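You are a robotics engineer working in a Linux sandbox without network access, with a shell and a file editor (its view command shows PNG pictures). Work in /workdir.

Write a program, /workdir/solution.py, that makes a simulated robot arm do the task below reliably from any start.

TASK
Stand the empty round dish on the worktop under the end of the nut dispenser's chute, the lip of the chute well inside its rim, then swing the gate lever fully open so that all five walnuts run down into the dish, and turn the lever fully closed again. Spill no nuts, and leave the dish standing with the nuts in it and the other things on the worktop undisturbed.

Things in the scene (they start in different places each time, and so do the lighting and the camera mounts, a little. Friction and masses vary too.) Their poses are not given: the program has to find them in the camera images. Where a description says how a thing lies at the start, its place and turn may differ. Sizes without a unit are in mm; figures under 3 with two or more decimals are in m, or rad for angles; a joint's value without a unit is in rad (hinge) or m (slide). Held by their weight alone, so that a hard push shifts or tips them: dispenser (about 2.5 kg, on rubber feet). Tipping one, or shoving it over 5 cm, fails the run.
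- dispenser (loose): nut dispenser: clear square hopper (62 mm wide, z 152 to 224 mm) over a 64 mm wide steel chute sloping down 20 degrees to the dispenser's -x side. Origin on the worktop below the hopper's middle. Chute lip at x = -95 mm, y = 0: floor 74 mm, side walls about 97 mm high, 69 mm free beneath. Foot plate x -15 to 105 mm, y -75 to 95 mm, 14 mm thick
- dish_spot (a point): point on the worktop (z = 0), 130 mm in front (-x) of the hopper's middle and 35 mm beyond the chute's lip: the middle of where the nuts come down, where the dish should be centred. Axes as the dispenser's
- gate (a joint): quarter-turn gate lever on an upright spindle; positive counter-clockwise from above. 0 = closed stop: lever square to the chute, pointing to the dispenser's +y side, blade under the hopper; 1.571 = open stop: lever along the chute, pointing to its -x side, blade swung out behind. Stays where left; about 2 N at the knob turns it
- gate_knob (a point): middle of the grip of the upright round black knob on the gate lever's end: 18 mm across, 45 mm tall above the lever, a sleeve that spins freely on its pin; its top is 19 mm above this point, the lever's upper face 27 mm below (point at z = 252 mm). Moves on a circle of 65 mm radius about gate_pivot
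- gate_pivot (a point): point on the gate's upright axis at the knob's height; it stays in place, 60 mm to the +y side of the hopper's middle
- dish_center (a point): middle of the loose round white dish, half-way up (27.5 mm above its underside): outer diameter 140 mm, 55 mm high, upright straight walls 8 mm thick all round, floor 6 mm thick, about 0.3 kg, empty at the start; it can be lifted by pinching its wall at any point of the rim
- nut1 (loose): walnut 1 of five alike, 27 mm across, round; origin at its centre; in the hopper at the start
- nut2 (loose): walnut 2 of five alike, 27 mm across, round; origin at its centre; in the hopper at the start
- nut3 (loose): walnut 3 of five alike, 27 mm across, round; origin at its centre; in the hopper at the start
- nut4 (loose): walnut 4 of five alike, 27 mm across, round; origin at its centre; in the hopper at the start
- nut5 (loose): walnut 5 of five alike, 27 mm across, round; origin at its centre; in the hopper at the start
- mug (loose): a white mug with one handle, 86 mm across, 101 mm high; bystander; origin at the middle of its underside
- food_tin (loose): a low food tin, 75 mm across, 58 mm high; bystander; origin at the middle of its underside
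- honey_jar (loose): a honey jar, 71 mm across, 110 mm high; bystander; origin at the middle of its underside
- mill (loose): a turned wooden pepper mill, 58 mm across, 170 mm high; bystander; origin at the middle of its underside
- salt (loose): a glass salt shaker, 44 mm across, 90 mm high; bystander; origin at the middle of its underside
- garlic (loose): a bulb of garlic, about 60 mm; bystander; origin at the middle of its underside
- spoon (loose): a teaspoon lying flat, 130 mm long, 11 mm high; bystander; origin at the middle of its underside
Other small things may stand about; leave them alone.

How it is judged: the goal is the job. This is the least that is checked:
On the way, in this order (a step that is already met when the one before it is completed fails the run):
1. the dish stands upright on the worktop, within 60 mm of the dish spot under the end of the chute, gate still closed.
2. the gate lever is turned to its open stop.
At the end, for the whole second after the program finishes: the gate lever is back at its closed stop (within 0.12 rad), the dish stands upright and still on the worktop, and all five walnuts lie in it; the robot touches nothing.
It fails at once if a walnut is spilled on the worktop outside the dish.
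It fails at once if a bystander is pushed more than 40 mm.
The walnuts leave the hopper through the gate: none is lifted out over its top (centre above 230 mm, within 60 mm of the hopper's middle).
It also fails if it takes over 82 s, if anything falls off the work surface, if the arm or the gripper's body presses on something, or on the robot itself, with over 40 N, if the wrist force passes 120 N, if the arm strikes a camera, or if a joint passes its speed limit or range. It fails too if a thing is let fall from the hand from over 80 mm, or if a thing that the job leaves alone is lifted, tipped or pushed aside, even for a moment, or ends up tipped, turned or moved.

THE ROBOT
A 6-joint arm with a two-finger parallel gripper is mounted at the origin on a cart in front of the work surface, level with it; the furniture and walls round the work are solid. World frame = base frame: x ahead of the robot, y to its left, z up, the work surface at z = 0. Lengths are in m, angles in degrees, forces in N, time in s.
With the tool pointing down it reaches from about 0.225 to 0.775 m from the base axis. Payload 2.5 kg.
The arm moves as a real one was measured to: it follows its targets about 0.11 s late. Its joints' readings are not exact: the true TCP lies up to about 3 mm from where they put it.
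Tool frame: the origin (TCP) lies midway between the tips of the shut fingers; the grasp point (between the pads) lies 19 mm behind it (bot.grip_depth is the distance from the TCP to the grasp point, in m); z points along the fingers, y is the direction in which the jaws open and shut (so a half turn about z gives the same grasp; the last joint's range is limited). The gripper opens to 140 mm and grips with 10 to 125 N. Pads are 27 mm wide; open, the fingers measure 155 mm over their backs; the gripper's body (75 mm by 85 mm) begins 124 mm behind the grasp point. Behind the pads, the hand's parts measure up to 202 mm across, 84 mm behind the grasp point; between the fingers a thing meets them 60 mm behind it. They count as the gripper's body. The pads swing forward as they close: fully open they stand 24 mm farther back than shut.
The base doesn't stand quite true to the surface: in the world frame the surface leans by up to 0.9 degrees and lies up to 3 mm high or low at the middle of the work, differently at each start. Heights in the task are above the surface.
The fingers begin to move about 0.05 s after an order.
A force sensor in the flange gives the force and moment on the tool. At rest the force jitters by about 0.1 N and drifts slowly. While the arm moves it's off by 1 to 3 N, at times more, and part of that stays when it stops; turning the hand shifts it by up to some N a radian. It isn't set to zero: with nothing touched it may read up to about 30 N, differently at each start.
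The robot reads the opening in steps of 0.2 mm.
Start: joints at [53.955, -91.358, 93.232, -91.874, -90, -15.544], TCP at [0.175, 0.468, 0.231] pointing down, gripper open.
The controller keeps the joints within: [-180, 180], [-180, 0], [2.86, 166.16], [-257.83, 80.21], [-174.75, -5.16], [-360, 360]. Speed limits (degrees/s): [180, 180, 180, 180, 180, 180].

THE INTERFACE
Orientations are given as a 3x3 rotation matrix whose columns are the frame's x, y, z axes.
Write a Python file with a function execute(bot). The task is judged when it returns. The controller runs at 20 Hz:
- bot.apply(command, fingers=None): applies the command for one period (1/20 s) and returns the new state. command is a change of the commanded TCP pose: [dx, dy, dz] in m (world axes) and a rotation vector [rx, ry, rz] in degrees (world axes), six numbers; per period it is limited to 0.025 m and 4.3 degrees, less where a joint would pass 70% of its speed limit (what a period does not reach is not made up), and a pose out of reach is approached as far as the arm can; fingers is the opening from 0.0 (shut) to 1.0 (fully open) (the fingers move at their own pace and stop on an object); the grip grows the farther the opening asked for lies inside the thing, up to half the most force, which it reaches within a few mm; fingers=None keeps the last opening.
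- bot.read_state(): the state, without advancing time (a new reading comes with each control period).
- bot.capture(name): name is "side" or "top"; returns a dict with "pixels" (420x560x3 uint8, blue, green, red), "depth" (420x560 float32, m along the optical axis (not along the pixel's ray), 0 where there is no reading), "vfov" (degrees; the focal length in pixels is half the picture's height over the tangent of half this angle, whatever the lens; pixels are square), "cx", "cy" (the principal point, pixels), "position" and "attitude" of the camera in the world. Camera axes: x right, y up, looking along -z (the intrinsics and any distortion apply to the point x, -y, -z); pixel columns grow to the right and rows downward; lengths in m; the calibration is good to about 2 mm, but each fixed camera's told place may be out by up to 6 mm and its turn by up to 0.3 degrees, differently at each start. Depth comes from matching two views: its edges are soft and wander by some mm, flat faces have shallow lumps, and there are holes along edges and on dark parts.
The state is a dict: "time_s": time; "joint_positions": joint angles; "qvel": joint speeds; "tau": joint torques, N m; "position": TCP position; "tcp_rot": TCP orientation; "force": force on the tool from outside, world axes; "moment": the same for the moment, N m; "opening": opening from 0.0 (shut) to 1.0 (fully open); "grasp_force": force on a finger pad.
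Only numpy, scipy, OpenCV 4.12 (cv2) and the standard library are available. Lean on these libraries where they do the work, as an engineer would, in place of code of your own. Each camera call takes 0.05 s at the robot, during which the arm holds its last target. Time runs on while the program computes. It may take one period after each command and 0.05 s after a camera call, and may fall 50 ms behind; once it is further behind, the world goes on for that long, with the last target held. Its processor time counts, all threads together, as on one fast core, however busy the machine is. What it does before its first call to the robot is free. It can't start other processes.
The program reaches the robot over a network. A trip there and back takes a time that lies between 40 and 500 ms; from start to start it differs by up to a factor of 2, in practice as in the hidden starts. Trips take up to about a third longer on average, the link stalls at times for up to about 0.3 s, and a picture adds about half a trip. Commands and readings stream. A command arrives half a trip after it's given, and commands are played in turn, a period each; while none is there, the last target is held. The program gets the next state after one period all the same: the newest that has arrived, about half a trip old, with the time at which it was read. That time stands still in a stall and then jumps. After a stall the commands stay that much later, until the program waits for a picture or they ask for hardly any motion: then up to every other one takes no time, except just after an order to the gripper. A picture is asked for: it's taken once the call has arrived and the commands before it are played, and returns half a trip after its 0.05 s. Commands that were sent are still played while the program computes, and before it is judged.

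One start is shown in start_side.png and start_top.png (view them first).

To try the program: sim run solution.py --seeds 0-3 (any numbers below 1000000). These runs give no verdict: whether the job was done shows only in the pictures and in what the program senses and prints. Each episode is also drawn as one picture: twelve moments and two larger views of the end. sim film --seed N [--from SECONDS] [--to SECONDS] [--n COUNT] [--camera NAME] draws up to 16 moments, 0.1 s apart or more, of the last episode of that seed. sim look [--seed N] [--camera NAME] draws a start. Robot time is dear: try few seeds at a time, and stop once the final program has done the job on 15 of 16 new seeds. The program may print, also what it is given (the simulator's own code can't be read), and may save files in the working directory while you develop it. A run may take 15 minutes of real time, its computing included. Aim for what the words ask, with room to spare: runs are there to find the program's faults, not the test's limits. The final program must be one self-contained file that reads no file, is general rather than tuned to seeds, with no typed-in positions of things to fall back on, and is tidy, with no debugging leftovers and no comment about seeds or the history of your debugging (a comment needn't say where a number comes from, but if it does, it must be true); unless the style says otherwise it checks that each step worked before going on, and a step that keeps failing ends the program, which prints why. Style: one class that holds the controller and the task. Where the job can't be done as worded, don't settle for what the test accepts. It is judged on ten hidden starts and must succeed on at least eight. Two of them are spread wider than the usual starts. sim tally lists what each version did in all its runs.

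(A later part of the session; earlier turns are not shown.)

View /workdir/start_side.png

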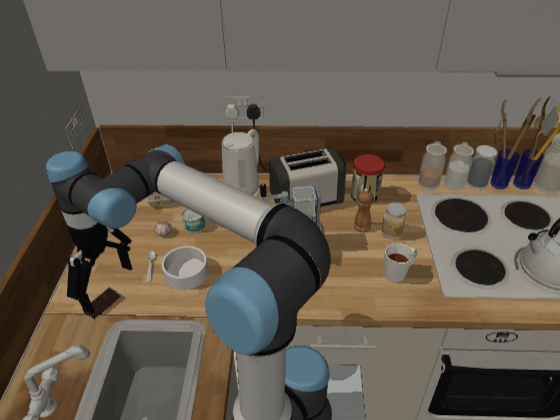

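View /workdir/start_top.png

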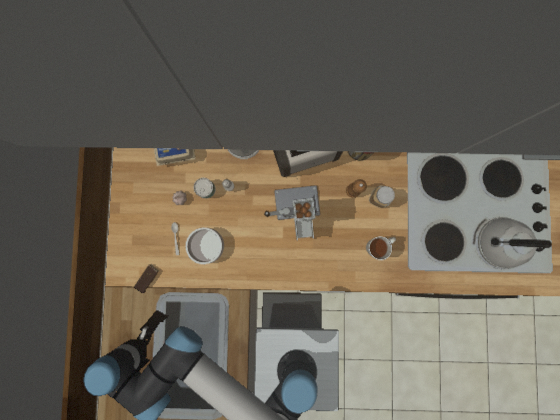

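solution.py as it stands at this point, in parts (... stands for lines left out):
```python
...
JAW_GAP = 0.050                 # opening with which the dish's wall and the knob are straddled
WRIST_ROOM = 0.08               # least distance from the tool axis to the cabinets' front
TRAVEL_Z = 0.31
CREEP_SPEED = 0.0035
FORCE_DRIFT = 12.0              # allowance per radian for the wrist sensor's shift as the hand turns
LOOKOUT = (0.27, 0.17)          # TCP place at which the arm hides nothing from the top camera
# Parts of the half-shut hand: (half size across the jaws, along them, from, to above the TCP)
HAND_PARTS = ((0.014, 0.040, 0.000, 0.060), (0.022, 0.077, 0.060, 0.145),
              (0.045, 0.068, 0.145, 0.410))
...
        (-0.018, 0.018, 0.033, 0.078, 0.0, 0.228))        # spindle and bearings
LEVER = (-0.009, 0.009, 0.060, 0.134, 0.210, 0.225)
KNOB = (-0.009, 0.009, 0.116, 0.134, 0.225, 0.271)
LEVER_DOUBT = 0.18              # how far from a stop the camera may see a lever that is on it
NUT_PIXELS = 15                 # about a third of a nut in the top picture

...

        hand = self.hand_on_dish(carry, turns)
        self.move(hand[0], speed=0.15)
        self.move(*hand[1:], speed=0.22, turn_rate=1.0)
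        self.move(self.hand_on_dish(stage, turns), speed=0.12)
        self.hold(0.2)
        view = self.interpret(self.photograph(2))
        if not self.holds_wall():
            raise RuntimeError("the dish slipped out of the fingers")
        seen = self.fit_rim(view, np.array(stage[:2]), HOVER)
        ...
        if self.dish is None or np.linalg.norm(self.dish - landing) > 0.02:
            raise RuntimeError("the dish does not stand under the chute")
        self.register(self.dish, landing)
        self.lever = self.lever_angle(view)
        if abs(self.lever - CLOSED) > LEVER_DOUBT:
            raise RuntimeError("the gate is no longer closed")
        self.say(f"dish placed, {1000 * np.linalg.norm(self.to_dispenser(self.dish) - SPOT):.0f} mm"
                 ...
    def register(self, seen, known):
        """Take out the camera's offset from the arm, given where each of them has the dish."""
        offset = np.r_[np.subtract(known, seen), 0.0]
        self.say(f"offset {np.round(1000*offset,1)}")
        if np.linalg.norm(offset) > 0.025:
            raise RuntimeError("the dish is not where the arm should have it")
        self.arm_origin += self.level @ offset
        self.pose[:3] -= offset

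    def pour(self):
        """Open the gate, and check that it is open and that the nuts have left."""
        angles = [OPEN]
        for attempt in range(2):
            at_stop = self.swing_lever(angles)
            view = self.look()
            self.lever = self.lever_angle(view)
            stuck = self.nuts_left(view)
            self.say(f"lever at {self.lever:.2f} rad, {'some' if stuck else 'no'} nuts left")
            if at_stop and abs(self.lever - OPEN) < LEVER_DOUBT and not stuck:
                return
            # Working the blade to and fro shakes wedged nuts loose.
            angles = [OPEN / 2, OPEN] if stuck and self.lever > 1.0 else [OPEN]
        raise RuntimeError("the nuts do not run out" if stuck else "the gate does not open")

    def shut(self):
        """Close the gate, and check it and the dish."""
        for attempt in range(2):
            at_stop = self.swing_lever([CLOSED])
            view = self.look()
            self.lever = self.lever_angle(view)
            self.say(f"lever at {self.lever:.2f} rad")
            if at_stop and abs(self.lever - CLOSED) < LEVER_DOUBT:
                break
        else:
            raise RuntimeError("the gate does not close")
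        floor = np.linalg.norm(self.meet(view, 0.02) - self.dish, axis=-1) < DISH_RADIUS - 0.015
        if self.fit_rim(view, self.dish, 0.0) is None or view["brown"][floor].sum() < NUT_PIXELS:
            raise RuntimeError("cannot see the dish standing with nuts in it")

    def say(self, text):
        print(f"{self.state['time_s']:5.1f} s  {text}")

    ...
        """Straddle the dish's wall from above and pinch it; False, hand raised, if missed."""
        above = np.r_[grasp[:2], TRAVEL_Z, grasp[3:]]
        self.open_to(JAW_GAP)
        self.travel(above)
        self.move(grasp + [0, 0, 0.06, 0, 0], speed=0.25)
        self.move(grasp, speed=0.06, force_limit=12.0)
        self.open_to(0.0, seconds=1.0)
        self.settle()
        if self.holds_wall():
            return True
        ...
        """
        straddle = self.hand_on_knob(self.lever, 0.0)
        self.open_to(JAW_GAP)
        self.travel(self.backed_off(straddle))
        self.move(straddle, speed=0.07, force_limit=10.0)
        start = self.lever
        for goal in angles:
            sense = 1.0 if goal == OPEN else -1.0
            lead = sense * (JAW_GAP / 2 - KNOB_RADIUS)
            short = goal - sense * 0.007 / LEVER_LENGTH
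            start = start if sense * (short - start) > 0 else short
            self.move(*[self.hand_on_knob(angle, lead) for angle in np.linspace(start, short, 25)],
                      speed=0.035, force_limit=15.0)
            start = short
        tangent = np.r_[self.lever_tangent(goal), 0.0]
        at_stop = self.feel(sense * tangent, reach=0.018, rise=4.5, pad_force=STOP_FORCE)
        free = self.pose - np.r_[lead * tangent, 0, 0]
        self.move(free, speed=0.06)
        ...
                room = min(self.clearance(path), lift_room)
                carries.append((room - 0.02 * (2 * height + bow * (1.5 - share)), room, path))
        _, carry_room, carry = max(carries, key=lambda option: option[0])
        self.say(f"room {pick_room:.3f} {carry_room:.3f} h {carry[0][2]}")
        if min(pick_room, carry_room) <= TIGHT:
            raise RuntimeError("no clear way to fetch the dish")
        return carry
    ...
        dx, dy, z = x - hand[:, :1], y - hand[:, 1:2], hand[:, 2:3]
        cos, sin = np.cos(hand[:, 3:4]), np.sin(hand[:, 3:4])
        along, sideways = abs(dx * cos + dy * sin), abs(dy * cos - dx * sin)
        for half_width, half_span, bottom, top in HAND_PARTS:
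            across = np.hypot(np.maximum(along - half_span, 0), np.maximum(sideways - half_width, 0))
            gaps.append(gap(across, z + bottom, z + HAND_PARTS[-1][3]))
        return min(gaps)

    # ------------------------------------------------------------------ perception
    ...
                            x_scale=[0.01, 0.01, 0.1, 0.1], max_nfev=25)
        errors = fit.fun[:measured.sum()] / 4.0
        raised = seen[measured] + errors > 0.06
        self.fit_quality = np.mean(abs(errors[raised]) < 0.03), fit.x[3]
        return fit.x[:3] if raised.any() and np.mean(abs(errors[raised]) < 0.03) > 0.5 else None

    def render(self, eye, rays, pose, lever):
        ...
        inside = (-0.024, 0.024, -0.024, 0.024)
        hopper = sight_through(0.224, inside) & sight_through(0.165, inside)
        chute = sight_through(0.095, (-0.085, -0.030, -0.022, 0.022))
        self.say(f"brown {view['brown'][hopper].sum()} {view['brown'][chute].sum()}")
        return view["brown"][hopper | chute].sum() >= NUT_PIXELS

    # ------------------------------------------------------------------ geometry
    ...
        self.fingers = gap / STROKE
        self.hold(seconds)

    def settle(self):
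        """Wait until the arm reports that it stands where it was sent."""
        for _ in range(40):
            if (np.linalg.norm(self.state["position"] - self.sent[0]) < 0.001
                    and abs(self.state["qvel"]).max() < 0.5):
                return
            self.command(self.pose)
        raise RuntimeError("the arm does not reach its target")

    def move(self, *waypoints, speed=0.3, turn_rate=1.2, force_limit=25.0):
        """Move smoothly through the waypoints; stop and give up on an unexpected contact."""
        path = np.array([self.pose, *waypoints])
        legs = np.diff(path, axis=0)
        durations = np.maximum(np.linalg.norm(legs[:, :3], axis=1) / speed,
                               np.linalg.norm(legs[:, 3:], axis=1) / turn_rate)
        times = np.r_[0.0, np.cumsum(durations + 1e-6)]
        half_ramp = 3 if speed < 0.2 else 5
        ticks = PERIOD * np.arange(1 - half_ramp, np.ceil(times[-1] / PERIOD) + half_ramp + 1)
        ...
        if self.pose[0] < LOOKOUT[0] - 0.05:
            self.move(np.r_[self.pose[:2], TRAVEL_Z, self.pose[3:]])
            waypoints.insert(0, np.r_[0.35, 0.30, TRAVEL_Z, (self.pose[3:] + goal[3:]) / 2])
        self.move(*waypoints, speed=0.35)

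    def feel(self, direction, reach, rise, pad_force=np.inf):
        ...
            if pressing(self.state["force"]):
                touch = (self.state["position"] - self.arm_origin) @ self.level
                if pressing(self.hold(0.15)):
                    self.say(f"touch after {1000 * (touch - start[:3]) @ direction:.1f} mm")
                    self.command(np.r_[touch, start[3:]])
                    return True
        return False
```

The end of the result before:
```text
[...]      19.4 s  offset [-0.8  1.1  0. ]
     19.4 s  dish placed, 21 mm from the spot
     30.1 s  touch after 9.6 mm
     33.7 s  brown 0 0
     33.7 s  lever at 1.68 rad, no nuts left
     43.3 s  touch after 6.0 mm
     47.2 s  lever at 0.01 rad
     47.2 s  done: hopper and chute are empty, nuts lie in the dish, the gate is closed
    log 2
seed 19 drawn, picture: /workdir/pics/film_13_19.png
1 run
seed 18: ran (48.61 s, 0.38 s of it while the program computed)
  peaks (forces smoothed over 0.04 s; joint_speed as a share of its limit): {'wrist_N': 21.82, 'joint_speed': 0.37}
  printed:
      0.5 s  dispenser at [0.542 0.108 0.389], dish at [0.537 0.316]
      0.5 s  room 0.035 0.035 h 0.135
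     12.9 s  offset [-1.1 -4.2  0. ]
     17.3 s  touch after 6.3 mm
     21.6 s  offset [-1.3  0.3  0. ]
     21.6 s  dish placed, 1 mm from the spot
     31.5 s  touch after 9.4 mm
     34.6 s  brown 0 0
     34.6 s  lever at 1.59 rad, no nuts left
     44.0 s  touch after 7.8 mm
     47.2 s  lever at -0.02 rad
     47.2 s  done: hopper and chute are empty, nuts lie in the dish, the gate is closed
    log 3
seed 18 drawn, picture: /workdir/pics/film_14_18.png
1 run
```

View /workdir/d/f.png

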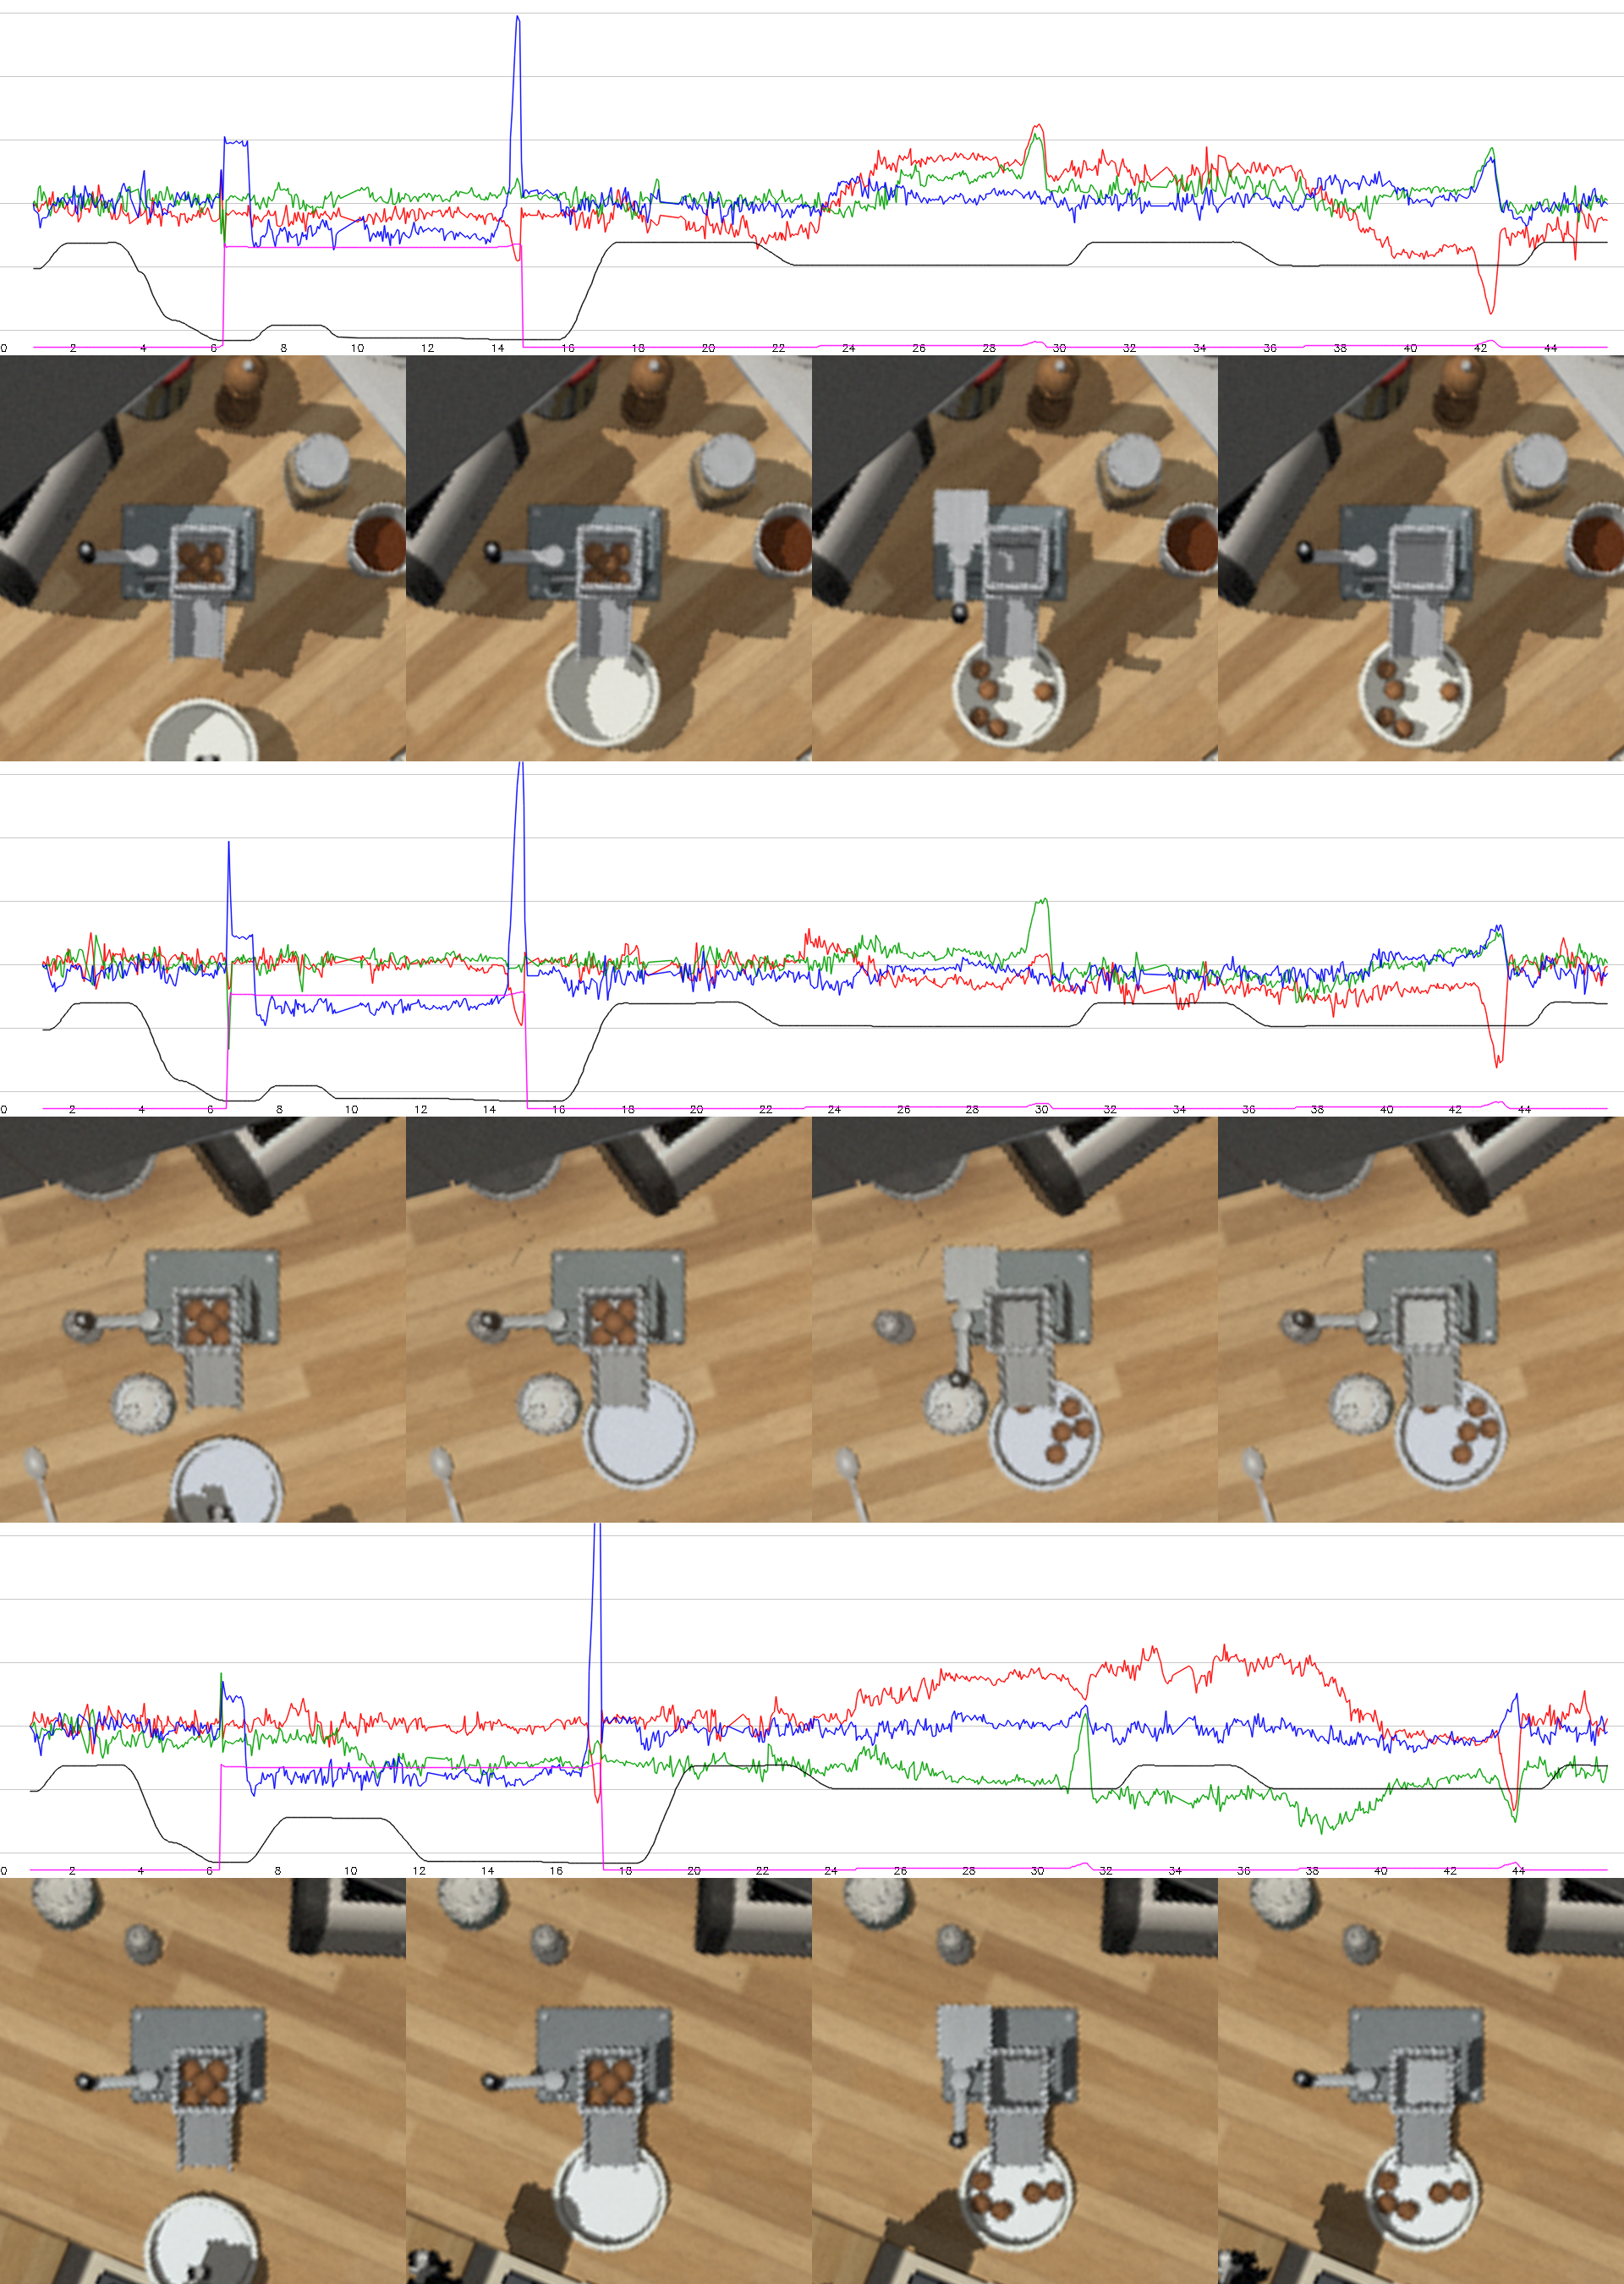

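```bash
cd /workdir; python3 - <<'E'
exec(open('ed.py').read())
rep("CREEP_SPEED = 0.0035","CREEP_SPEED = 0.0025")
rep("LEVER_DOUBT = 0.18","LEVER_DOUBT = 0.22")
rep('''        self.say(f"offset {np.round(1000*offset,1)}")\n''','')
rep('''        self.say(f"room {pick_room:.3f} {carry_room:.3f} h {carry[0][2]}")\n''','')
rep('''        self.say(f"brown {view['brown'][hopper].sum()} {view['brown'][chute].sum()}")\n''','')
rep('''                    self.say(f"touch after {1000 * (touch - start[:3]) @ direction:.1f} mm")\n''','')
rep('''        self.fit_quality = np.mean(abs(errors[raised]) < 0.03), fit.x[3]\n''','')
rep('''        self.lever = self.lever_angle(view)
        if abs(self.lever - CLOSED) > LEVER_DOUBT:''','''        if abs(self.lever_angle(view) - CLOSED) > LEVER_DOUBT:''')
between("    def pour","        floor = np.linalg.norm(self.meet",'''    def pour(self):
        """Open the gate, and check that it is open and that the nuts have left."""
        angles = [OPEN]
        for attempt in range(2):
            opened, view = self.turn_gate(angles)
            if opened and not self.nuts_left(view):
                self.say("gate open, nuts out")
                return
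            # Working the blade to and fro shakes wedged nuts loose.
            angles = [OPEN / 2, OPEN] if opened else [OPEN]
        raise RuntimeError("the nuts do not run out" if opened else "the gate does not open")

    def shut(self):
        """Close the gate, and check it and the dish."""
        for attempt in range(2):
            closed, view = self.turn_gate([CLOSED])
            if closed:
                break
        else:
            raise RuntimeError("the gate does not close")
''')
rep('''    def say(self''','''    def turn_gate(self, angles):
        """Swing the lever and look; returns if touch and sight put it on its stop, and the view."""
        felt = self.swing_lever(angles)
        view = self.look()
        seen = self.lever_angle(view)
        at_stop = felt and abs(seen - angles[-1]) < LEVER_DOUBT
        self.lever = angles[-1] if at_stop else seen
        self.say(f"stop {'felt' if felt else 'not felt'}, lever seen at {seen:.2f} rad")
        return at_stop, view

    def say(self''')
rep('''            short = goal - sense * 0.007 / LEVER_LENGTH
''','''            # The swing ends short of the goal; more so when a leaning pad meets the knob early.
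            margin = 0.007 + 0.015 * self.hand_on_knob(goal, lead)[4]
            short = goal - sense * margin / LEVER_LENGTH
''')
rep("reach=0.018, rise=4.5","reach=margin + 0.012, rise=4.5")
rep("        self.travel(above)\n","        self.travel(above)\n        self.settle()\n")
rep("        self.travel(self.backed_off(straddle))\n","        self.travel(self.backed_off(straddle))\n        self.settle()\n")
between("    def settle","    def move",'''    def settle(self):
        """Wait until the arm reports that it stands where it was sent."""
        for attempt in range(2):
            for _ in range(30):
                position, rotation = self.sent
                if (np.linalg.norm(self.state["position"] - position) < 0.001
                        and abs(self.state["tcp_rot"] - rotation).max() < 0.01
                        and abs(self.state["qvel"]).max() < 1.0):
                    return
                self.command(self.pose)
            # Commands were clipped: count from where the arm is, so that the next makes it up.
            self.sent = (self.state["position"], self.state["tcp_rot"])
            self.command(self.pose)
        raise RuntimeError("the arm does not reach its target")

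''')
rep("speed=0.3, turn_rate=1.2, force_limit","speed=0.3, force_limit")
rep("/ turn_rate)","/ TURN_RATE)")
rep(", speed=0.22, turn_rate=1.0)",", speed=0.22)")
rep("self.move(*waypoints, speed=0.35)","self.move(*waypoints)")
rep("CREEP_SPEED = ","TURN_RATE = 1.0\nCREEP_SPEED = ")
between("# Parts of the half-shut","\n# Dish",'''# The half-shut hand as boxes: (half width, half size along the jaws, start above the TCP)
HAND_PARTS = ((0.014, 0.040, 0.000), (0.022, 0.077, 0.060), (0.045, 0.068, 0.145))
''')
between("        for half_width, half_span, bottom, top","        return min(gaps)",'''        for half_width, half_span, bottom in HAND_PARTS:
            across = np.hypot(np.maximum(along - half_span, 0),
                              np.maximum(sideways - half_width, 0))
            gaps.append(gap(across, z + bottom, np.inf))
''')
save()
E
cat solution.py tail.py > dev.py; cat >> dev.py <<'E'

def once(name, value):
    real=getattr(NutDispensing,name); n=[0]
    def f(self,*a):
        n[0]+=1
        return value if n[0]==1 else real(self,*a)
    setattr(NutDispensing,name,f)
once('holds_wall',False); once('nuts_left',True)
E
sim run dev.py --seeds 14;  python3 plot.py 4; cat solution.py
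```

View /workdir/d/f.png

```text
seed 14: stopped at 82.00 s: out of time (82.0 s, 0.59 s of it while the program computed)
  peaks (forces smoothed over 0.04 s; joint_speed as a share of its limit): {'wrist_N': 21.64, 'joint_speed': 0.36}
  printed:
      0.8 s  dispenser at [ 0.531 -0.137  0.396], dish at [0.601 0.162]
     35.5 s  dish placed, 1 mm from the spot
     50.6 s  stop felt, lever seen at 1.58 rad
     66.8 s  stop felt, lever seen at 1.55 rad
     66.8 s  gate open, nuts out
    log 4
seed 14 drawn, picture: /workdir/pics/film_15_14.png
1 run
"""Stand the dish under the nut dispenser's chute, open the gate, and close it again.

All geometry is in the work frame: the base frame levelled to the worktop. A hand pose is
(x, y, z, heading, lean): the TCP, the direction in which the jaws open, and how far the
top of the hand leans back (to -x) to keep the wrist off the wall cabinets. Units are m,
rad, N and s.
"""
import itertools

import cv2
import numpy as np
from scipy import ndimage
from scipy.optimize import least_squares
from scipy.spatial import KDTree
from scipy.spatial.transform import Rotation
from scipy.special import expit

PERIOD = 0.05

# Hand
STROKE = 0.140
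JAW_GAP = 0.050                 # opening with which the dish's wall and the knob are straddled
WRIST_ROOM = 0.08               # least distance from the tool axis to the cabinets' front
TRAVEL_Z = 0.31
TURN_RATE = 1.0
CREEP_SPEED = 0.0025
FORCE_DRIFT = 12.0              # allowance per radian for the wrist sensor's shift as the hand turns
LOOKOUT = (0.27, 0.17)          # TCP place at which the arm hides nothing from the top camera
# The half-shut hand as boxes: (half width, half size along the jaws, start above the TCP)
HAND_PARTS = ((0.014, 0.040, 0.000), (0.022, 0.077, 0.060), (0.045, 0.068, 0.145))

# Dish
DISH_RADIUS, DISH_HEIGHT, DISH_WALL = 0.070, 0.055, 0.008
RIM_RADIUS = DISH_RADIUS - DISH_WALL / 2
PINCH_Z = 0.021                 # height of the TCP above the dish's underside
HOVER = 0.007                   # half the room between the dish and the chute

# Dispenser, in its own frame
SPOT = np.array([-0.130, 0.0])
PIVOT = np.array([0.0, 0.060])
LEVER_LENGTH, KNOB_RADIUS, KNOB_Z = 0.065, 0.009, 0.252
KNOB_OVERLAP = 0.012            # how far the TCP reaches below the knob's middle
OPEN, CLOSED = np.pi / 2, 0.0
STOP_FORCE = 2.2                # pad reading at a stop; turning the lever reads about 1
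# Boxes (x from, to, y from, to, z from, to); the first is the chute's free end
CHUTE = (-0.095, -0.031, -0.032, 0.032, 0.069, 0.115)
BODY = ((-0.015, 0.105, -0.075, 0.095, 0.0, 0.014),       # foot plate
        (-0.035, 0.035, -0.035, 0.035, 0.090, 0.224),     # hopper
        (-0.015, 0.045, -0.060, -0.042, 0.0, 0.224),      # post
        (-0.018, 0.018, 0.033, 0.078, 0.0, 0.228))        # spindle and bearings
LEVER = (-0.009, 0.009, 0.060, 0.134, 0.210, 0.225)
KNOB = (-0.009, 0.009, 0.116, 0.134, 0.225, 0.271)
LEVER_DOUBT = 0.22              # how far from a stop the camera may see a lever that is on it
NUT_PIXELS = 15                 # about a third of a nut in the top picture

# Planning
CELL = 0.005
AMPLE, TIGHT = 0.035, 0.005     # clearance beyond which more is no better, and the least accepted
VERTICAL_WEIGHT = 3.0           # heights are known better than places, so a gap in z counts more


class NutDispensing:
    """The controller and the task."""

    def __init__(self, bot):
        self.bot = bot
        self.state = bot.read_state()
        self.level = np.eye(3)              # work frame to base frame
        self.camera_origin = np.zeros(3)    # the work frame's origin as the camera has it
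        self.arm_origin = np.zeros(3)       # and as the arm has it
        self.sent = (self.state["position"].copy(), self.state["tcp_rot"].copy())
        self.pose = None
        self.fingers = None
        self.dispenser = None               # x, y, yaw
        self.lever = CLOSED                 # the gate's angle
        self.dish = None                    # x, y
        self.cabinet = None                 # x of the front, z of the underside
        self.obstacles = None               # upright columns: x, y, z from, z to

    # ------------------------------------------------------------------ task

    def run(self):
        self.survey()
        self.place_dish()
        self.pour()
        self.shut()
        self.say("done: hopper and chute are empty, nuts lie in the dish, the gate is closed")

    def survey(self):
        """Find the worktop, the cabinets, the dispenser, the dish and everything else."""
        for attempt in range(3):
            frames = self.photograph(3)
            self.level_worktop(frames)
            view = self.interpret(frames)
            self.dispenser = self.find_dispenser(view)
            self.dish = self.find_dish(view)
            if self.dispenser is not None and self.dish is not None:
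                break
        else:
            raise RuntimeError("cannot find the dispenser and the dish")
        self.cabinet = self.find_cabinet(view)
        self.obstacles = self.map_obstacles(view)
        position, rotation = self.sent
        jaws = self.level.T @ rotation[:, 1]
        self.pose = np.r_[(position - self.arm_origin) @ self.level,
                          np.arctan2(jaws[1], jaws[0]), 0.0]
        self.say(f"dispenser at {self.dispenser.round(3)}, dish at {self.dish.round(3)}")

    def place_dish(self):
        """Carry the dish to the chute, then check by camera that it stands under it."""
        landing = self.plan_landing()
        stage = self.plan_entry(landing)
        for attempt in range(2):
            carry = self.plan_carry(stage)
            turns = -round((carry[0][3] + stage[3]) / 2 / np.pi)
            if self.pinch_dish(self.hand_on_dish((*self.dish, 0.0, carry[0][3]), turns)):
                break
            view = self.look()
            self.dish = self.find_dish(view)
            if self.dish is None:
                raise RuntimeError("lost sight of the dish")
            self.obstacles = self.map_obstacles(view)
        else:
            raise RuntimeError("cannot get hold of the dish")

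        hand = self.hand_on_dish(carry, turns)
        self.move(hand[0], speed=0.15)
        self.move(*hand[1:], speed=0.22)
        self.move(self.hand_on_dish(stage, turns), speed=0.12)
        self.hold(0.2)
        view = self.interpret(self.photograph(2))
        if not self.holds_wall():
            raise RuntimeError("the dish slipped out of the fingers")
        seen = self.fit_rim(view, np.array(stage[:2]), HOVER)
        if seen is not None:
            self.register(seen, stage[:2])
        self.move(self.hand_on_dish((*landing, *stage[2:]), turns), speed=0.06, force_limit=10.0)
        self.set_down()

        view = self.look()
        self.dish = self.find_dish(view)
        if self.dish is None or np.linalg.norm(self.dish - landing) > 0.02:
            raise RuntimeError("the dish does not stand under the chute")
        self.register(self.dish, landing)
        if abs(self.lever_angle(view) - CLOSED) > LEVER_DOUBT:
            raise RuntimeError("the gate is no longer closed")
        self.say(f"dish placed, {1000 * np.linalg.norm(self.to_dispenser(self.dish) - SPOT):.0f} mm"
                 " from the spot")

    def register(self, seen, known):
        """Take out the camera's offset from the arm, given where each of them has the dish."""
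        offset = np.r_[np.subtract(known, seen), 0.0]
        if np.linalg.norm(offset) > 0.025:
            raise RuntimeError("the dish is not where the arm should have it")
        self.arm_origin += self.level @ offset
        self.pose[:3] -= offset

    def pour(self):
        """Open the gate, and check that it is open and that the nuts have left."""
        angles = [OPEN]
        for attempt in range(2):
            opened, view = self.turn_gate(angles)
            if opened and not self.nuts_left(view):
                self.say("gate open, nuts out")
                return
            # Working the blade to and fro shakes wedged nuts loose.
            angles = [OPEN / 2, OPEN] if opened else [OPEN]
        raise RuntimeError("the nuts do not run out" if opened else "the gate does not open")

    def shut(self):
        """Close the gate, and check it and the dish."""
        for attempt in range(2):
            closed, view = self.turn_gate([CLOSED])
            if closed:
                break
        else:
            raise RuntimeError("the gate does not close")
        floor = np.linalg.norm(self.meet(view, 0.02) - self.dish, axis=-1) < DISH_RADIUS - 0.015
        if self.fit_rim(view, self.dish, 0.0) is None or view["brown"][floor].sum() < NUT_PIXELS:
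            raise RuntimeError("cannot see the dish standing with nuts in it")

    def turn_gate(self, angles):
        """Swing the lever and look; returns if touch and sight put it on its stop, and the view."""
        felt = self.swing_lever(angles)
        view = self.look()
        seen = self.lever_angle(view)
        at_stop = felt and abs(seen - angles[-1]) < LEVER_DOUBT
        self.lever = angles[-1] if at_stop else seen
        self.say(f"stop {'felt' if felt else 'not felt'}, lever seen at {seen:.2f} rad")
        return at_stop, view

    def say(self, text):
        print(f"{self.state['time_s']:5.1f} s  {text}")

    # ------------------------------------------------------------------ handling

    def pinch_dish(self, grasp):
        """Straddle the dish's wall from above and pinch it; False, hand raised, if missed."""
        above = np.r_[grasp[:2], TRAVEL_Z, grasp[3:]]
        self.open_to(JAW_GAP)
        self.travel(above)
        self.settle()
        self.move(grasp + [0, 0, 0.06, 0, 0], speed=0.25)
        self.move(grasp, speed=0.06, force_limit=12.0)
        self.open_to(0.0, seconds=1.0)
        self.settle()
        if self.holds_wall():
            return True
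        self.open_to(JAW_GAP, seconds=0.6)
        self.move(above)
        return False

    def holds_wall(self):
        return 0.003 < self.state["opening"] * STROKE < 0.016 and self.state["grasp_force"] > 5

    def set_down(self):
        """Lower the hovering dish until the worktop takes its weight, and let go."""
        if not self.feel(np.array([0.0, 0.0, -1.0]), reach=HOVER + 0.012, rise=3.0):
            raise RuntimeError("cannot feel the worktop under the dish")
        self.open_to(0.030, seconds=1.0)
        self.move(np.r_[self.pose[:2], TRAVEL_Z, self.pose[3:]], speed=0.25)

    def swing_lever(self, angles):
        """Straddle the knob and push it to each angle in turn; the last is a stop, found by feel.

        The knob is never clamped: one flat pad pushes it, so that it can roll along the pad and
        an error in the arc does not drag the dispenser. Returns whether the stop was felt.
        """
        straddle = self.hand_on_knob(self.lever, 0.0)
        self.open_to(JAW_GAP)
        self.travel(self.backed_off(straddle))
        self.settle()
        self.move(straddle, speed=0.07, force_limit=10.0)
        start = self.lever
        for goal in angles:
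            sense = 1.0 if goal == OPEN else -1.0
            lead = sense * (JAW_GAP / 2 - KNOB_RADIUS)
            # The swing ends short of the goal; more so when a leaning pad meets the knob early.
            margin = 0.007 + 0.015 * self.hand_on_knob(goal, lead)[4]
            short = goal - sense * margin / LEVER_LENGTH
            start = start if sense * (short - start) > 0 else short
            self.move(*[self.hand_on_knob(angle, lead) for angle in np.linspace(start, short, 25)],
                      speed=0.035, force_limit=15.0)
            start = short
        tangent = np.r_[self.lever_tangent(goal), 0.0]
        at_stop = self.feel(sense * tangent, reach=margin + 0.012, rise=4.5, pad_force=STOP_FORCE)
        free = self.pose - np.r_[lead * tangent, 0, 0]
        self.move(free, speed=0.06)
        self.move(self.backed_off(free), speed=0.15)
        return at_stop

    def lever_tangent(self, angle):
        """The direction in which the knob moves as the gate opens."""
        return -self.unit(self.dispenser[2] + angle)

    def hand_on_knob(self, angle, lead):
        """Hand pose with the jaws along the knob's path, their middle `lead` ahead of it."""
        knob = self.from_dispenser(PIVOT + LEVER_LENGTH * self.unit(angle + np.pi / 2))
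        x, y = knob + lead * self.lever_tangent(angle)
        front, underside = self.cabinet
        lean = max(0.0, np.arctan2(x + WRIST_ROOM - front, underside - KNOB_Z))
        return np.array([x + KNOB_OVERLAP * np.sin(lean), y, KNOB_Z - KNOB_OVERLAP * np.cos(lean),
                         self.dispenser[2] + angle, lean])

    @staticmethod
    def backed_off(pose):
        """The pose drawn back along the tool axis to the travelling height."""
        rise = TRAVEL_Z - pose[2]
        return pose + [-rise * np.tan(pose[4]), 0, rise, 0, 0]

    def hand_on_dish(self, dish, turns=0):
        """Hand poses for dish poses (x, y, z of the underside, side on which it is pinched)."""
        dish = np.asarray(dish, float)
        side = dish[..., 3]
        return np.stack([dish[..., 0] + RIM_RADIUS * np.cos(side),
                         dish[..., 1] + RIM_RADIUS * np.sin(side),
                         dish[..., 2] + PINCH_Z, side + turns * np.pi, 0 * side], axis=-1)

    # ------------------------------------------------------------------ planning

    def plan_landing(self):
        """Where to stand the dish: on the spot, or as near to it as other things allow."""
        standing = self.obstacles[self.obstacles[:, 2] < DISH_HEIGHT, :2]
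        places = SPOT + 0.002 * np.mgrid[-18:19, -18:19].reshape(2, -1).T
        shift = np.linalg.norm(places - SPOT, axis=1)
        gap = KDTree(standing).query(self.from_dispenser(places))[0] - DISH_RADIUS
        free = (gap > TIGHT + 0.001) & (shift < 0.036)
        if not free.any():
            raise RuntimeError("something stands on the dish's spot")
        far_lip_corner = np.hypot(places[:, 0] - CHUTE[0], abs(places[:, 1]) + CHUTE[3])
        return self.from_dispenser(places[free][np.argmin((shift + far_lip_corner)[free])])

    def plan_entry(self, landing):
        """The dish pose, just above the worktop, from which to move in under the chute."""
        facing = self.dispenser[2] + np.pi
        options = []
        for way, side in itertools.product(np.radians(np.arange(-75, 76, 15)),
                                           np.radians(np.arange(-75, 76, 25))):
            place = landing + (0.075 + 0.05 * abs(np.sin(way))) * self.unit(facing + way)
            stage, end = (*place, HOVER, facing + side), (*landing, HOVER, facing + side)
            rooms = (self.clearance([(*place, TRAVEL_Z, facing + side), stage], step=0.04),
                     self.clearance([stage, end]), self.clearance([], open_at=end))
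            options.append((min(rooms) >= TIGHT, sum(rooms) - 0.004 * (abs(way) + abs(side)), stage))
< truncated lines 315-403 >
...p.hypot(points[..., 0], points[..., 1]) < 0.9) & (points[..., 0] > 0.28)
        work = in_reach & (points[..., 2] > -0.03) & (points[..., 2] < 0.30)
        hue, saturation, value = cv2.split(cv2.cvtColor(pixels, cv2.COLOR_BGR2HSV))
        wood = np.median(saturation[work])
        return {"eye": eye, "rays": rays, "points": points, "work": work,
                "pale": np.clip(1.6 - 2.0 * saturation / wood, 0.0, 1.0),
                "brown": (hue < 20) & (saturation > 110) & (value > 25)}

    @staticmethod
    def meet(view, z):
        """Where each pixel's ray meets the level plane at this height."""
        eye, rays = view["eye"], view["rays"]
        return eye[:2] + rays[..., :2] * ((z - eye[2]) / rays[..., 2:])

    def level_worktop(self, frames):
        """Set the work frame from a plane fitted to the worktop."""
        self.level, self.camera_origin = np.eye(3), np.zeros(3)
        view = self.interpret(frames)
        points = view["points"][view["work"]]
        design = np.c_[points[:, :2], np.ones(len(points))]
        plane = np.zeros(3)
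        for band in (0.025, 0.010, 0.006, 0.005):
            flat = abs(design @ plane - points[:, 2]) < band
            plane = np.linalg.lstsq(design[flat], points[flat, 2], rcond=None)[0]
        self.level = Rotation.from_rotvec([plane[1], -plane[0], 0.0]).as_matrix()
        self.camera_origin = np.array([0.0, 0.0, plane[2]])
        # The worktop's middle is nearer to z = 0 than the camera can tell.
        self.arm_origin = self.camera_origin - [0.0, 0.0, 0.85 * points[flat, 2].mean()]

    @staticmethod
    def find_cabinet(view):
        x, y, z = view["points"].reshape(-1, 3).T
        face = (z > 0.40) & (z < 0.90) & (x > 0.5) & (abs(y) < 0.4)
        if face.sum() < 200:
            raise RuntimeError("cannot see the wall cabinets")
        return np.percentile(x[face], 10), np.percentile(z[face], 0.5) - 0.02

    @staticmethod
    def height_map(points):
        """Highest point in each cell of a grid, gaps closed, and the place of cell (0, 0)."""
        corner = points[:, :2].min(0) - 0.16
        cells = np.round((points[:, :2] - corner) / CELL).astype(int)
        heights = np.zeros(cells.max(0) + 33, np.float32)
        np.maximum.at(heights, tuple(cells.T), points[:, 2])
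        return ndimage.grey_closing(heights, size=2), corner

    @staticmethod
    def best_match(image, template, corner):
        """Score and place of the template's middle where it correlates best with the image."""
        scores = cv2.matchTemplate(image.astype(np.float32), template.astype(np.float32),
                                   cv2.TM_CCORR)
        cell = np.array(np.unravel_index(scores.argmax(), scores.shape))
        return scores.max(), corner + CELL * (cell + len(template) // 2)

    def find_dish(self, view):
        """Centre of the dish: a ring of the dish's height round a low floor. None if absent."""
        points = view["points"][view["work"]]
        heights, corner = self.height_map(points)
        radius = CELL * np.hypot(*np.mgrid[-16:17, -16:17])
        ring, floor = abs(radius - RIM_RADIUS) < 0.005, radius < 0.050
        low_wall = (heights > 0.025) & (heights < 0.070)
        score, centre = self.best_match(low_wall, ring / ring.sum() - floor / floor.sum(), corner)
        return self.fit_rim(view, centre, 0.0) if score > 0.4 else None

    @staticmethod
    def fit_rim(view, guess, lift):
        """Centre of the dish seen near `guess`, `lift` above the worktop. None if too hidden."""
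        points = view["points"][view["work"]] - [0.0, 0.0, lift]
        wall = points[(points[:, 2] > 0.028) & (points[:, 2] < 0.060), :2]
        centre = guess
        for band in (0.020, 0.010):
            near = wall[abs(np.linalg.norm(wall - centre, axis=1) - RIM_RADIUS) < band]
            bearings = np.arctan2(*(near - centre).T)
            if np.count_nonzero(np.histogram(bearings, 24, (-np.pi, np.pi))[0] >= 3) < 11:
                return None
            centre = least_squares(lambda c: np.linalg.norm(near - c, axis=1) - RIM_RADIUS, centre,
                                   loss="cauchy", f_scale=0.004).x
        return centre

    def find_dispenser(self, view):
        """Pose (x, y, yaw) of the dispenser with its gate closed. None if absent."""
        heights, corner = self.height_map(view["points"][view["work"]])
        grid = CELL * np.moveaxis(np.mgrid[-30:31, -30:31], 0, -1)
        image = np.clip(heights, 0.0, 0.2)
        matches = []
        for yaw in np.radians(np.arange(-90, 91, 6)):
            local = self.turned(grid, -yaw)
            model = np.zeros(grid.shape[:2])
            for box in (*BODY, CHUTE, LEVER):
                model = np.maximum(model, min(box[5], 0.2) * (self.outside(local, box) < 0))
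            around = ndimage.binary_dilation(model > 0.05, iterations=4)
            score, place = self.best_match(image, (model - model[around].mean()) * around, corner)
            matches.append((score, *place, yaw))
        guess = np.array(max(matches)[1:])

        local = self.turned(self.meet(view, 0.1) - guess[:2], -guess[2])
        patch = self.outside(local, (-0.12, 0.13, -0.11, 0.17)) < 0
        rays, seen, pale = view["rays"][patch], view["points"][patch, 2], view["pale"][patch]
        measured = view["work"][patch]

        def misfit(pose):
            """Errors in height, and in the outline of the grey steel against the wood."""
            height, cover = self.render(view["eye"], rays, pose[:3], pose[3])
            return np.r_[4.0 * (height - seen)[measured], cover - pale]

        fit = least_squares(misfit, np.r_[guess, CLOSED], loss="cauchy", f_scale=0.4,
                            x_scale=[0.01, 0.01, 0.1, 0.1], max_nfev=25)
        errors = fit.fun[:measured.sum()] / 4.0
        raised = seen[measured] + errors > 0.06
        return fit.x[:3] if raised.any() and np.mean(abs(errors[raised]) < 0.03) > 0.5 else None

    def render(self, eye, rays, pose, lever):
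        """How high each ray would meet a dispenser at this pose, and whether; soft-edged."""
        plate, hopper, post, spindle = BODY
        slices = ((plate, 0.014), (post, 0.07), (CHUTE, 0.088), (post, 0.14), (hopper, 0.16),
                  (hopper, 0.195), (post, 0.21), (spindle, 0.215), (LEVER, 0.222), (KNOB, 0.262))
        start = self.turned(eye[:2] - pose[:2], -pose[2])
        slope = self.turned(rays[:, :2] / rays[:, 2:], -pose[2])
        height, cover = np.zeros((2, len(rays)))
        for box, z in slices:
            xy = start + slope * (z - eye[2])
            if box in (LEVER, KNOB):
                xy = PIVOT + self.turned(xy - PIVOT, -lever)
            hit = expit(-self.outside(xy, box) / 0.002)
            height += (z - height) * hit
            cover = np.maximum(cover, hit)
        return height, cover

    def map_obstacles(self, view):
        """Everything on the worktop but the dish, as upright columns."""
        points = view["points"].copy()
        # Things too flat for the depth picture show as colourless patches on the wood.
        pale = view["pale"] > 0.8
        points[pale, 2] = np.maximum(points[pale, 2], 0.012)
        raised = view["work"] & (points[..., 2] >= 0.012)
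        raised &= ndimage.median_filter(raised, size=3)
        # The dispenser, with its blurred edges, is replaced by its model, which has overhangs.
        modelled = np.zeros_like(raised)
        modelled[view["work"]] = self.render(view["eye"], view["rays"][view["work"]],
                                             self.dispenser, self.lever)[0] > 0.03
        points = points[raised & ~ndimage.binary_dilation(modelled, np.ones((3, 3)), iterations=4)]
        known = ((self.outside(self.to_dispenser(points[:, :2]), BODY[0]) < 0.010) &
                 (points[:, 2] < 0.03))
        known |= ((np.linalg.norm(points[:, :2] - self.dish, axis=1) < DISH_RADIUS + 0.016) &
                  (points[:, 2] < DISH_HEIGHT + 0.01))
        heights, corner = self.height_map(points[~known])
        cells = np.argwhere(heights > 0)
        columns = [np.c_[corner + CELL * cells, np.zeros(len(cells)), heights[heights > 0]]]
        for x0, x1, y0, y1, low, high in (*BODY, CHUTE, LEVER, KNOB):
            outline = np.array([(x0, y0), (x1, y0), (x1, y1), (x0, y1), (x0, y0)])
            edge = np.linspace(outline[:-1], outline[1:], 12).reshape(-1, 2)
            columns.append(np.c_[self.from_dispenser(edge), np.tile([low, high], (len(edge), 1))])
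        return np.vstack(columns).astype(np.float32)

    def lever_angle(self, view):
        """The gate's angle, from the lever and knob standing out round the pivot."""
        points = view["points"][view["work"]]
        arm = self.to_dispenser(points[:, :2]) - PIVOT
        angle = np.arctan2(-arm[:, 0], arm[:, 1])
        radius = np.linalg.norm(arm, axis=1)
        lever = ((points[:, 2] > 0.205) & (radius > 0.04) & (radius < 0.08) &
                 (angle > CLOSED - 0.4) & (angle < OPEN + 0.3))
        if lever.sum() < 6:
            raise RuntimeError("cannot see the gate lever")
        return float(np.average(angle[lever], weights=points[lever, 2] - 0.2))

    def nuts_left(self, view):
        """Whether there is anything nut-brown in the hopper or on the chute."""
        def sight_through(z, area):
            return self.outside(self.to_dispenser(self.meet(view, z)), area) < 0

        inside = (-0.024, 0.024, -0.024, 0.024)
        hopper = sight_through(0.224, inside) & sight_through(0.165, inside)
        chute = sight_through(0.095, (-0.085, -0.030, -0.022, 0.022))
        return view["brown"][hopper | chute].sum() >= NUT_PIXELS

    # ------------------------------------------------------------------ geometry

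    @staticmethod
    def unit(angle):
        return np.array([np.cos(angle), np.sin(angle)])

    @staticmethod
    def turned(xy, angle):
        return xy @ np.array([[np.cos(angle), np.sin(angle)], [-np.sin(angle), np.cos(angle)]])

    @staticmethod
    def outside(xy, box):
        """How far points lie outside a box's outline; negative within."""
        x, y = xy[..., 0], xy[..., 1]
        return np.maximum(np.maximum(box[0] - x, x - box[1]), np.maximum(box[2] - y, y - box[3]))

    def from_dispenser(self, xy):
        return self.dispenser[:2] + self.turned(xy, self.dispenser[2])

    def to_dispenser(self, xy):
        return self.turned(xy - self.dispenser[:2], -self.dispenser[2])

    # ------------------------------------------------------------------ controller

    def command(self, pose):
        """Send one period's command, to this hand pose."""
        heading, lean = pose[3:]
        jaws = np.r_[self.unit(heading), 0.0]
        down = np.array([0.0, 0.0, -1.0])
        rotation = (self.level @ Rotation.from_rotvec([0.0, -lean, 0.0]).as_matrix()
                    @ np.c_[np.cross(jaws, down), jaws, down])
        position = self.arm_origin + self.level @ pose[:3]
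        turn = Rotation.from_matrix(rotation @ self.sent[1].T).as_rotvec(degrees=True)
        self.state = self.bot.apply(np.r_[position - self.sent[0], turn], self.fingers)
        self.sent, self.pose = (position, rotation), np.array(pose)

    def hold(self, seconds):
        """Stand still; returns the mean force meanwhile."""
        forces = []
        for _ in range(round(seconds / PERIOD)):
            self.command(self.pose)
            forces.append(self.state["force"])
        return np.mean(forces, axis=0) if forces else self.state["force"]

    def open_to(self, gap, seconds=0.0):
        self.fingers = gap / STROKE
        self.hold(seconds)

    def settle(self):
        """Wait until the arm reports that it stands where it was sent."""
        for attempt in range(2):
            for _ in range(30):
                position, rotation = self.sent
                if (np.linalg.norm(self.state["position"] - position) < 0.001
                        and abs(self.state["tcp_rot"] - rotation).max() < 0.01
                        and abs(self.state["qvel"]).max() < 1.0):
                    return
                self.command(self.pose)
            # Commands were clipped: count from where the arm is, so that the next makes it up.
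            self.sent = (self.state["position"], self.state["tcp_rot"])
            self.command(self.pose)
        raise RuntimeError("the arm does not reach its target")

    def move(self, *waypoints, speed=0.3, force_limit=25.0):
        """Move smoothly through the waypoints; stop and give up on an unexpected contact."""
        path = np.array([self.pose, *waypoints])
        legs = np.diff(path, axis=0)
        durations = np.maximum(np.linalg.norm(legs[:, :3], axis=1) / speed,
                               np.linalg.norm(legs[:, 3:], axis=1) / TURN_RATE)
        times = np.r_[0.0, np.cumsum(durations + 1e-6)]
        half_ramp = 3 if speed < 0.2 else 5
        ticks = PERIOD * np.arange(1 - half_ramp, np.ceil(times[-1] / PERIOD) + half_ramp + 1)
        poses = np.stack([np.interp(ticks, times, values) for values in path.T], axis=1)
        poses = ndimage.uniform_filter1d(poses, 2 * half_ramp + 1, axis=0, mode="nearest")
        resting, facing = self.state["force"], self.state["tcp_rot"]
        for index, pose in enumerate(poses):
            self.command(pose)
            drift = FORCE_DRIFT * Rotation.from_matrix(self.state["tcp_rot"] @ facing.T).magnitude()
            if np.linalg.norm(self.state["force"] - resting) > force_limit + drift:
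                for back in poses[max(index - 15, 0):index][::-1]:
                    self.command(back)
                raise RuntimeError(f"the hand met something near {pose[:3].round(3)}")

    def travel(self, goal):
        """Go to a pose at the travelling height, keeping well out from the arm's own base."""
        waypoints = [goal]
        if self.pose[0] < LOOKOUT[0] - 0.05:
            self.move(np.r_[self.pose[:2], TRAVEL_Z, self.pose[3:]])
            waypoints.insert(0, np.r_[0.35, 0.30, TRAVEL_Z, (self.pose[3:] + goal[3:]) / 2])
        self.move(*waypoints)

    def feel(self, direction, reach, rise, pad_force=np.inf):
        """Creep on until the wrist force has risen or a pad is pressed; False if neither comes."""
        self.settle()
        start, resting = self.pose, self.hold(0.25)

        def pressing(force):
            return (resting - force) @ direction > rise or self.state["grasp_force"] > pad_force

        for distance in np.arange(0.0, reach, CREEP_SPEED * PERIOD):
            self.command(start + np.r_[distance * direction, 0, 0])
            if pressing(self.state["force"]):
                touch = (self.state["position"] - self.arm_origin) @ self.level
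                if pressing(self.hold(0.15)):
                    self.command(np.r_[touch, start[3:]])
                    return True
        return False


def execute(bot):
    try:
        NutDispensing(bot).run()
    except RuntimeError as problem:
        print(f"stopped: {problem}")
```

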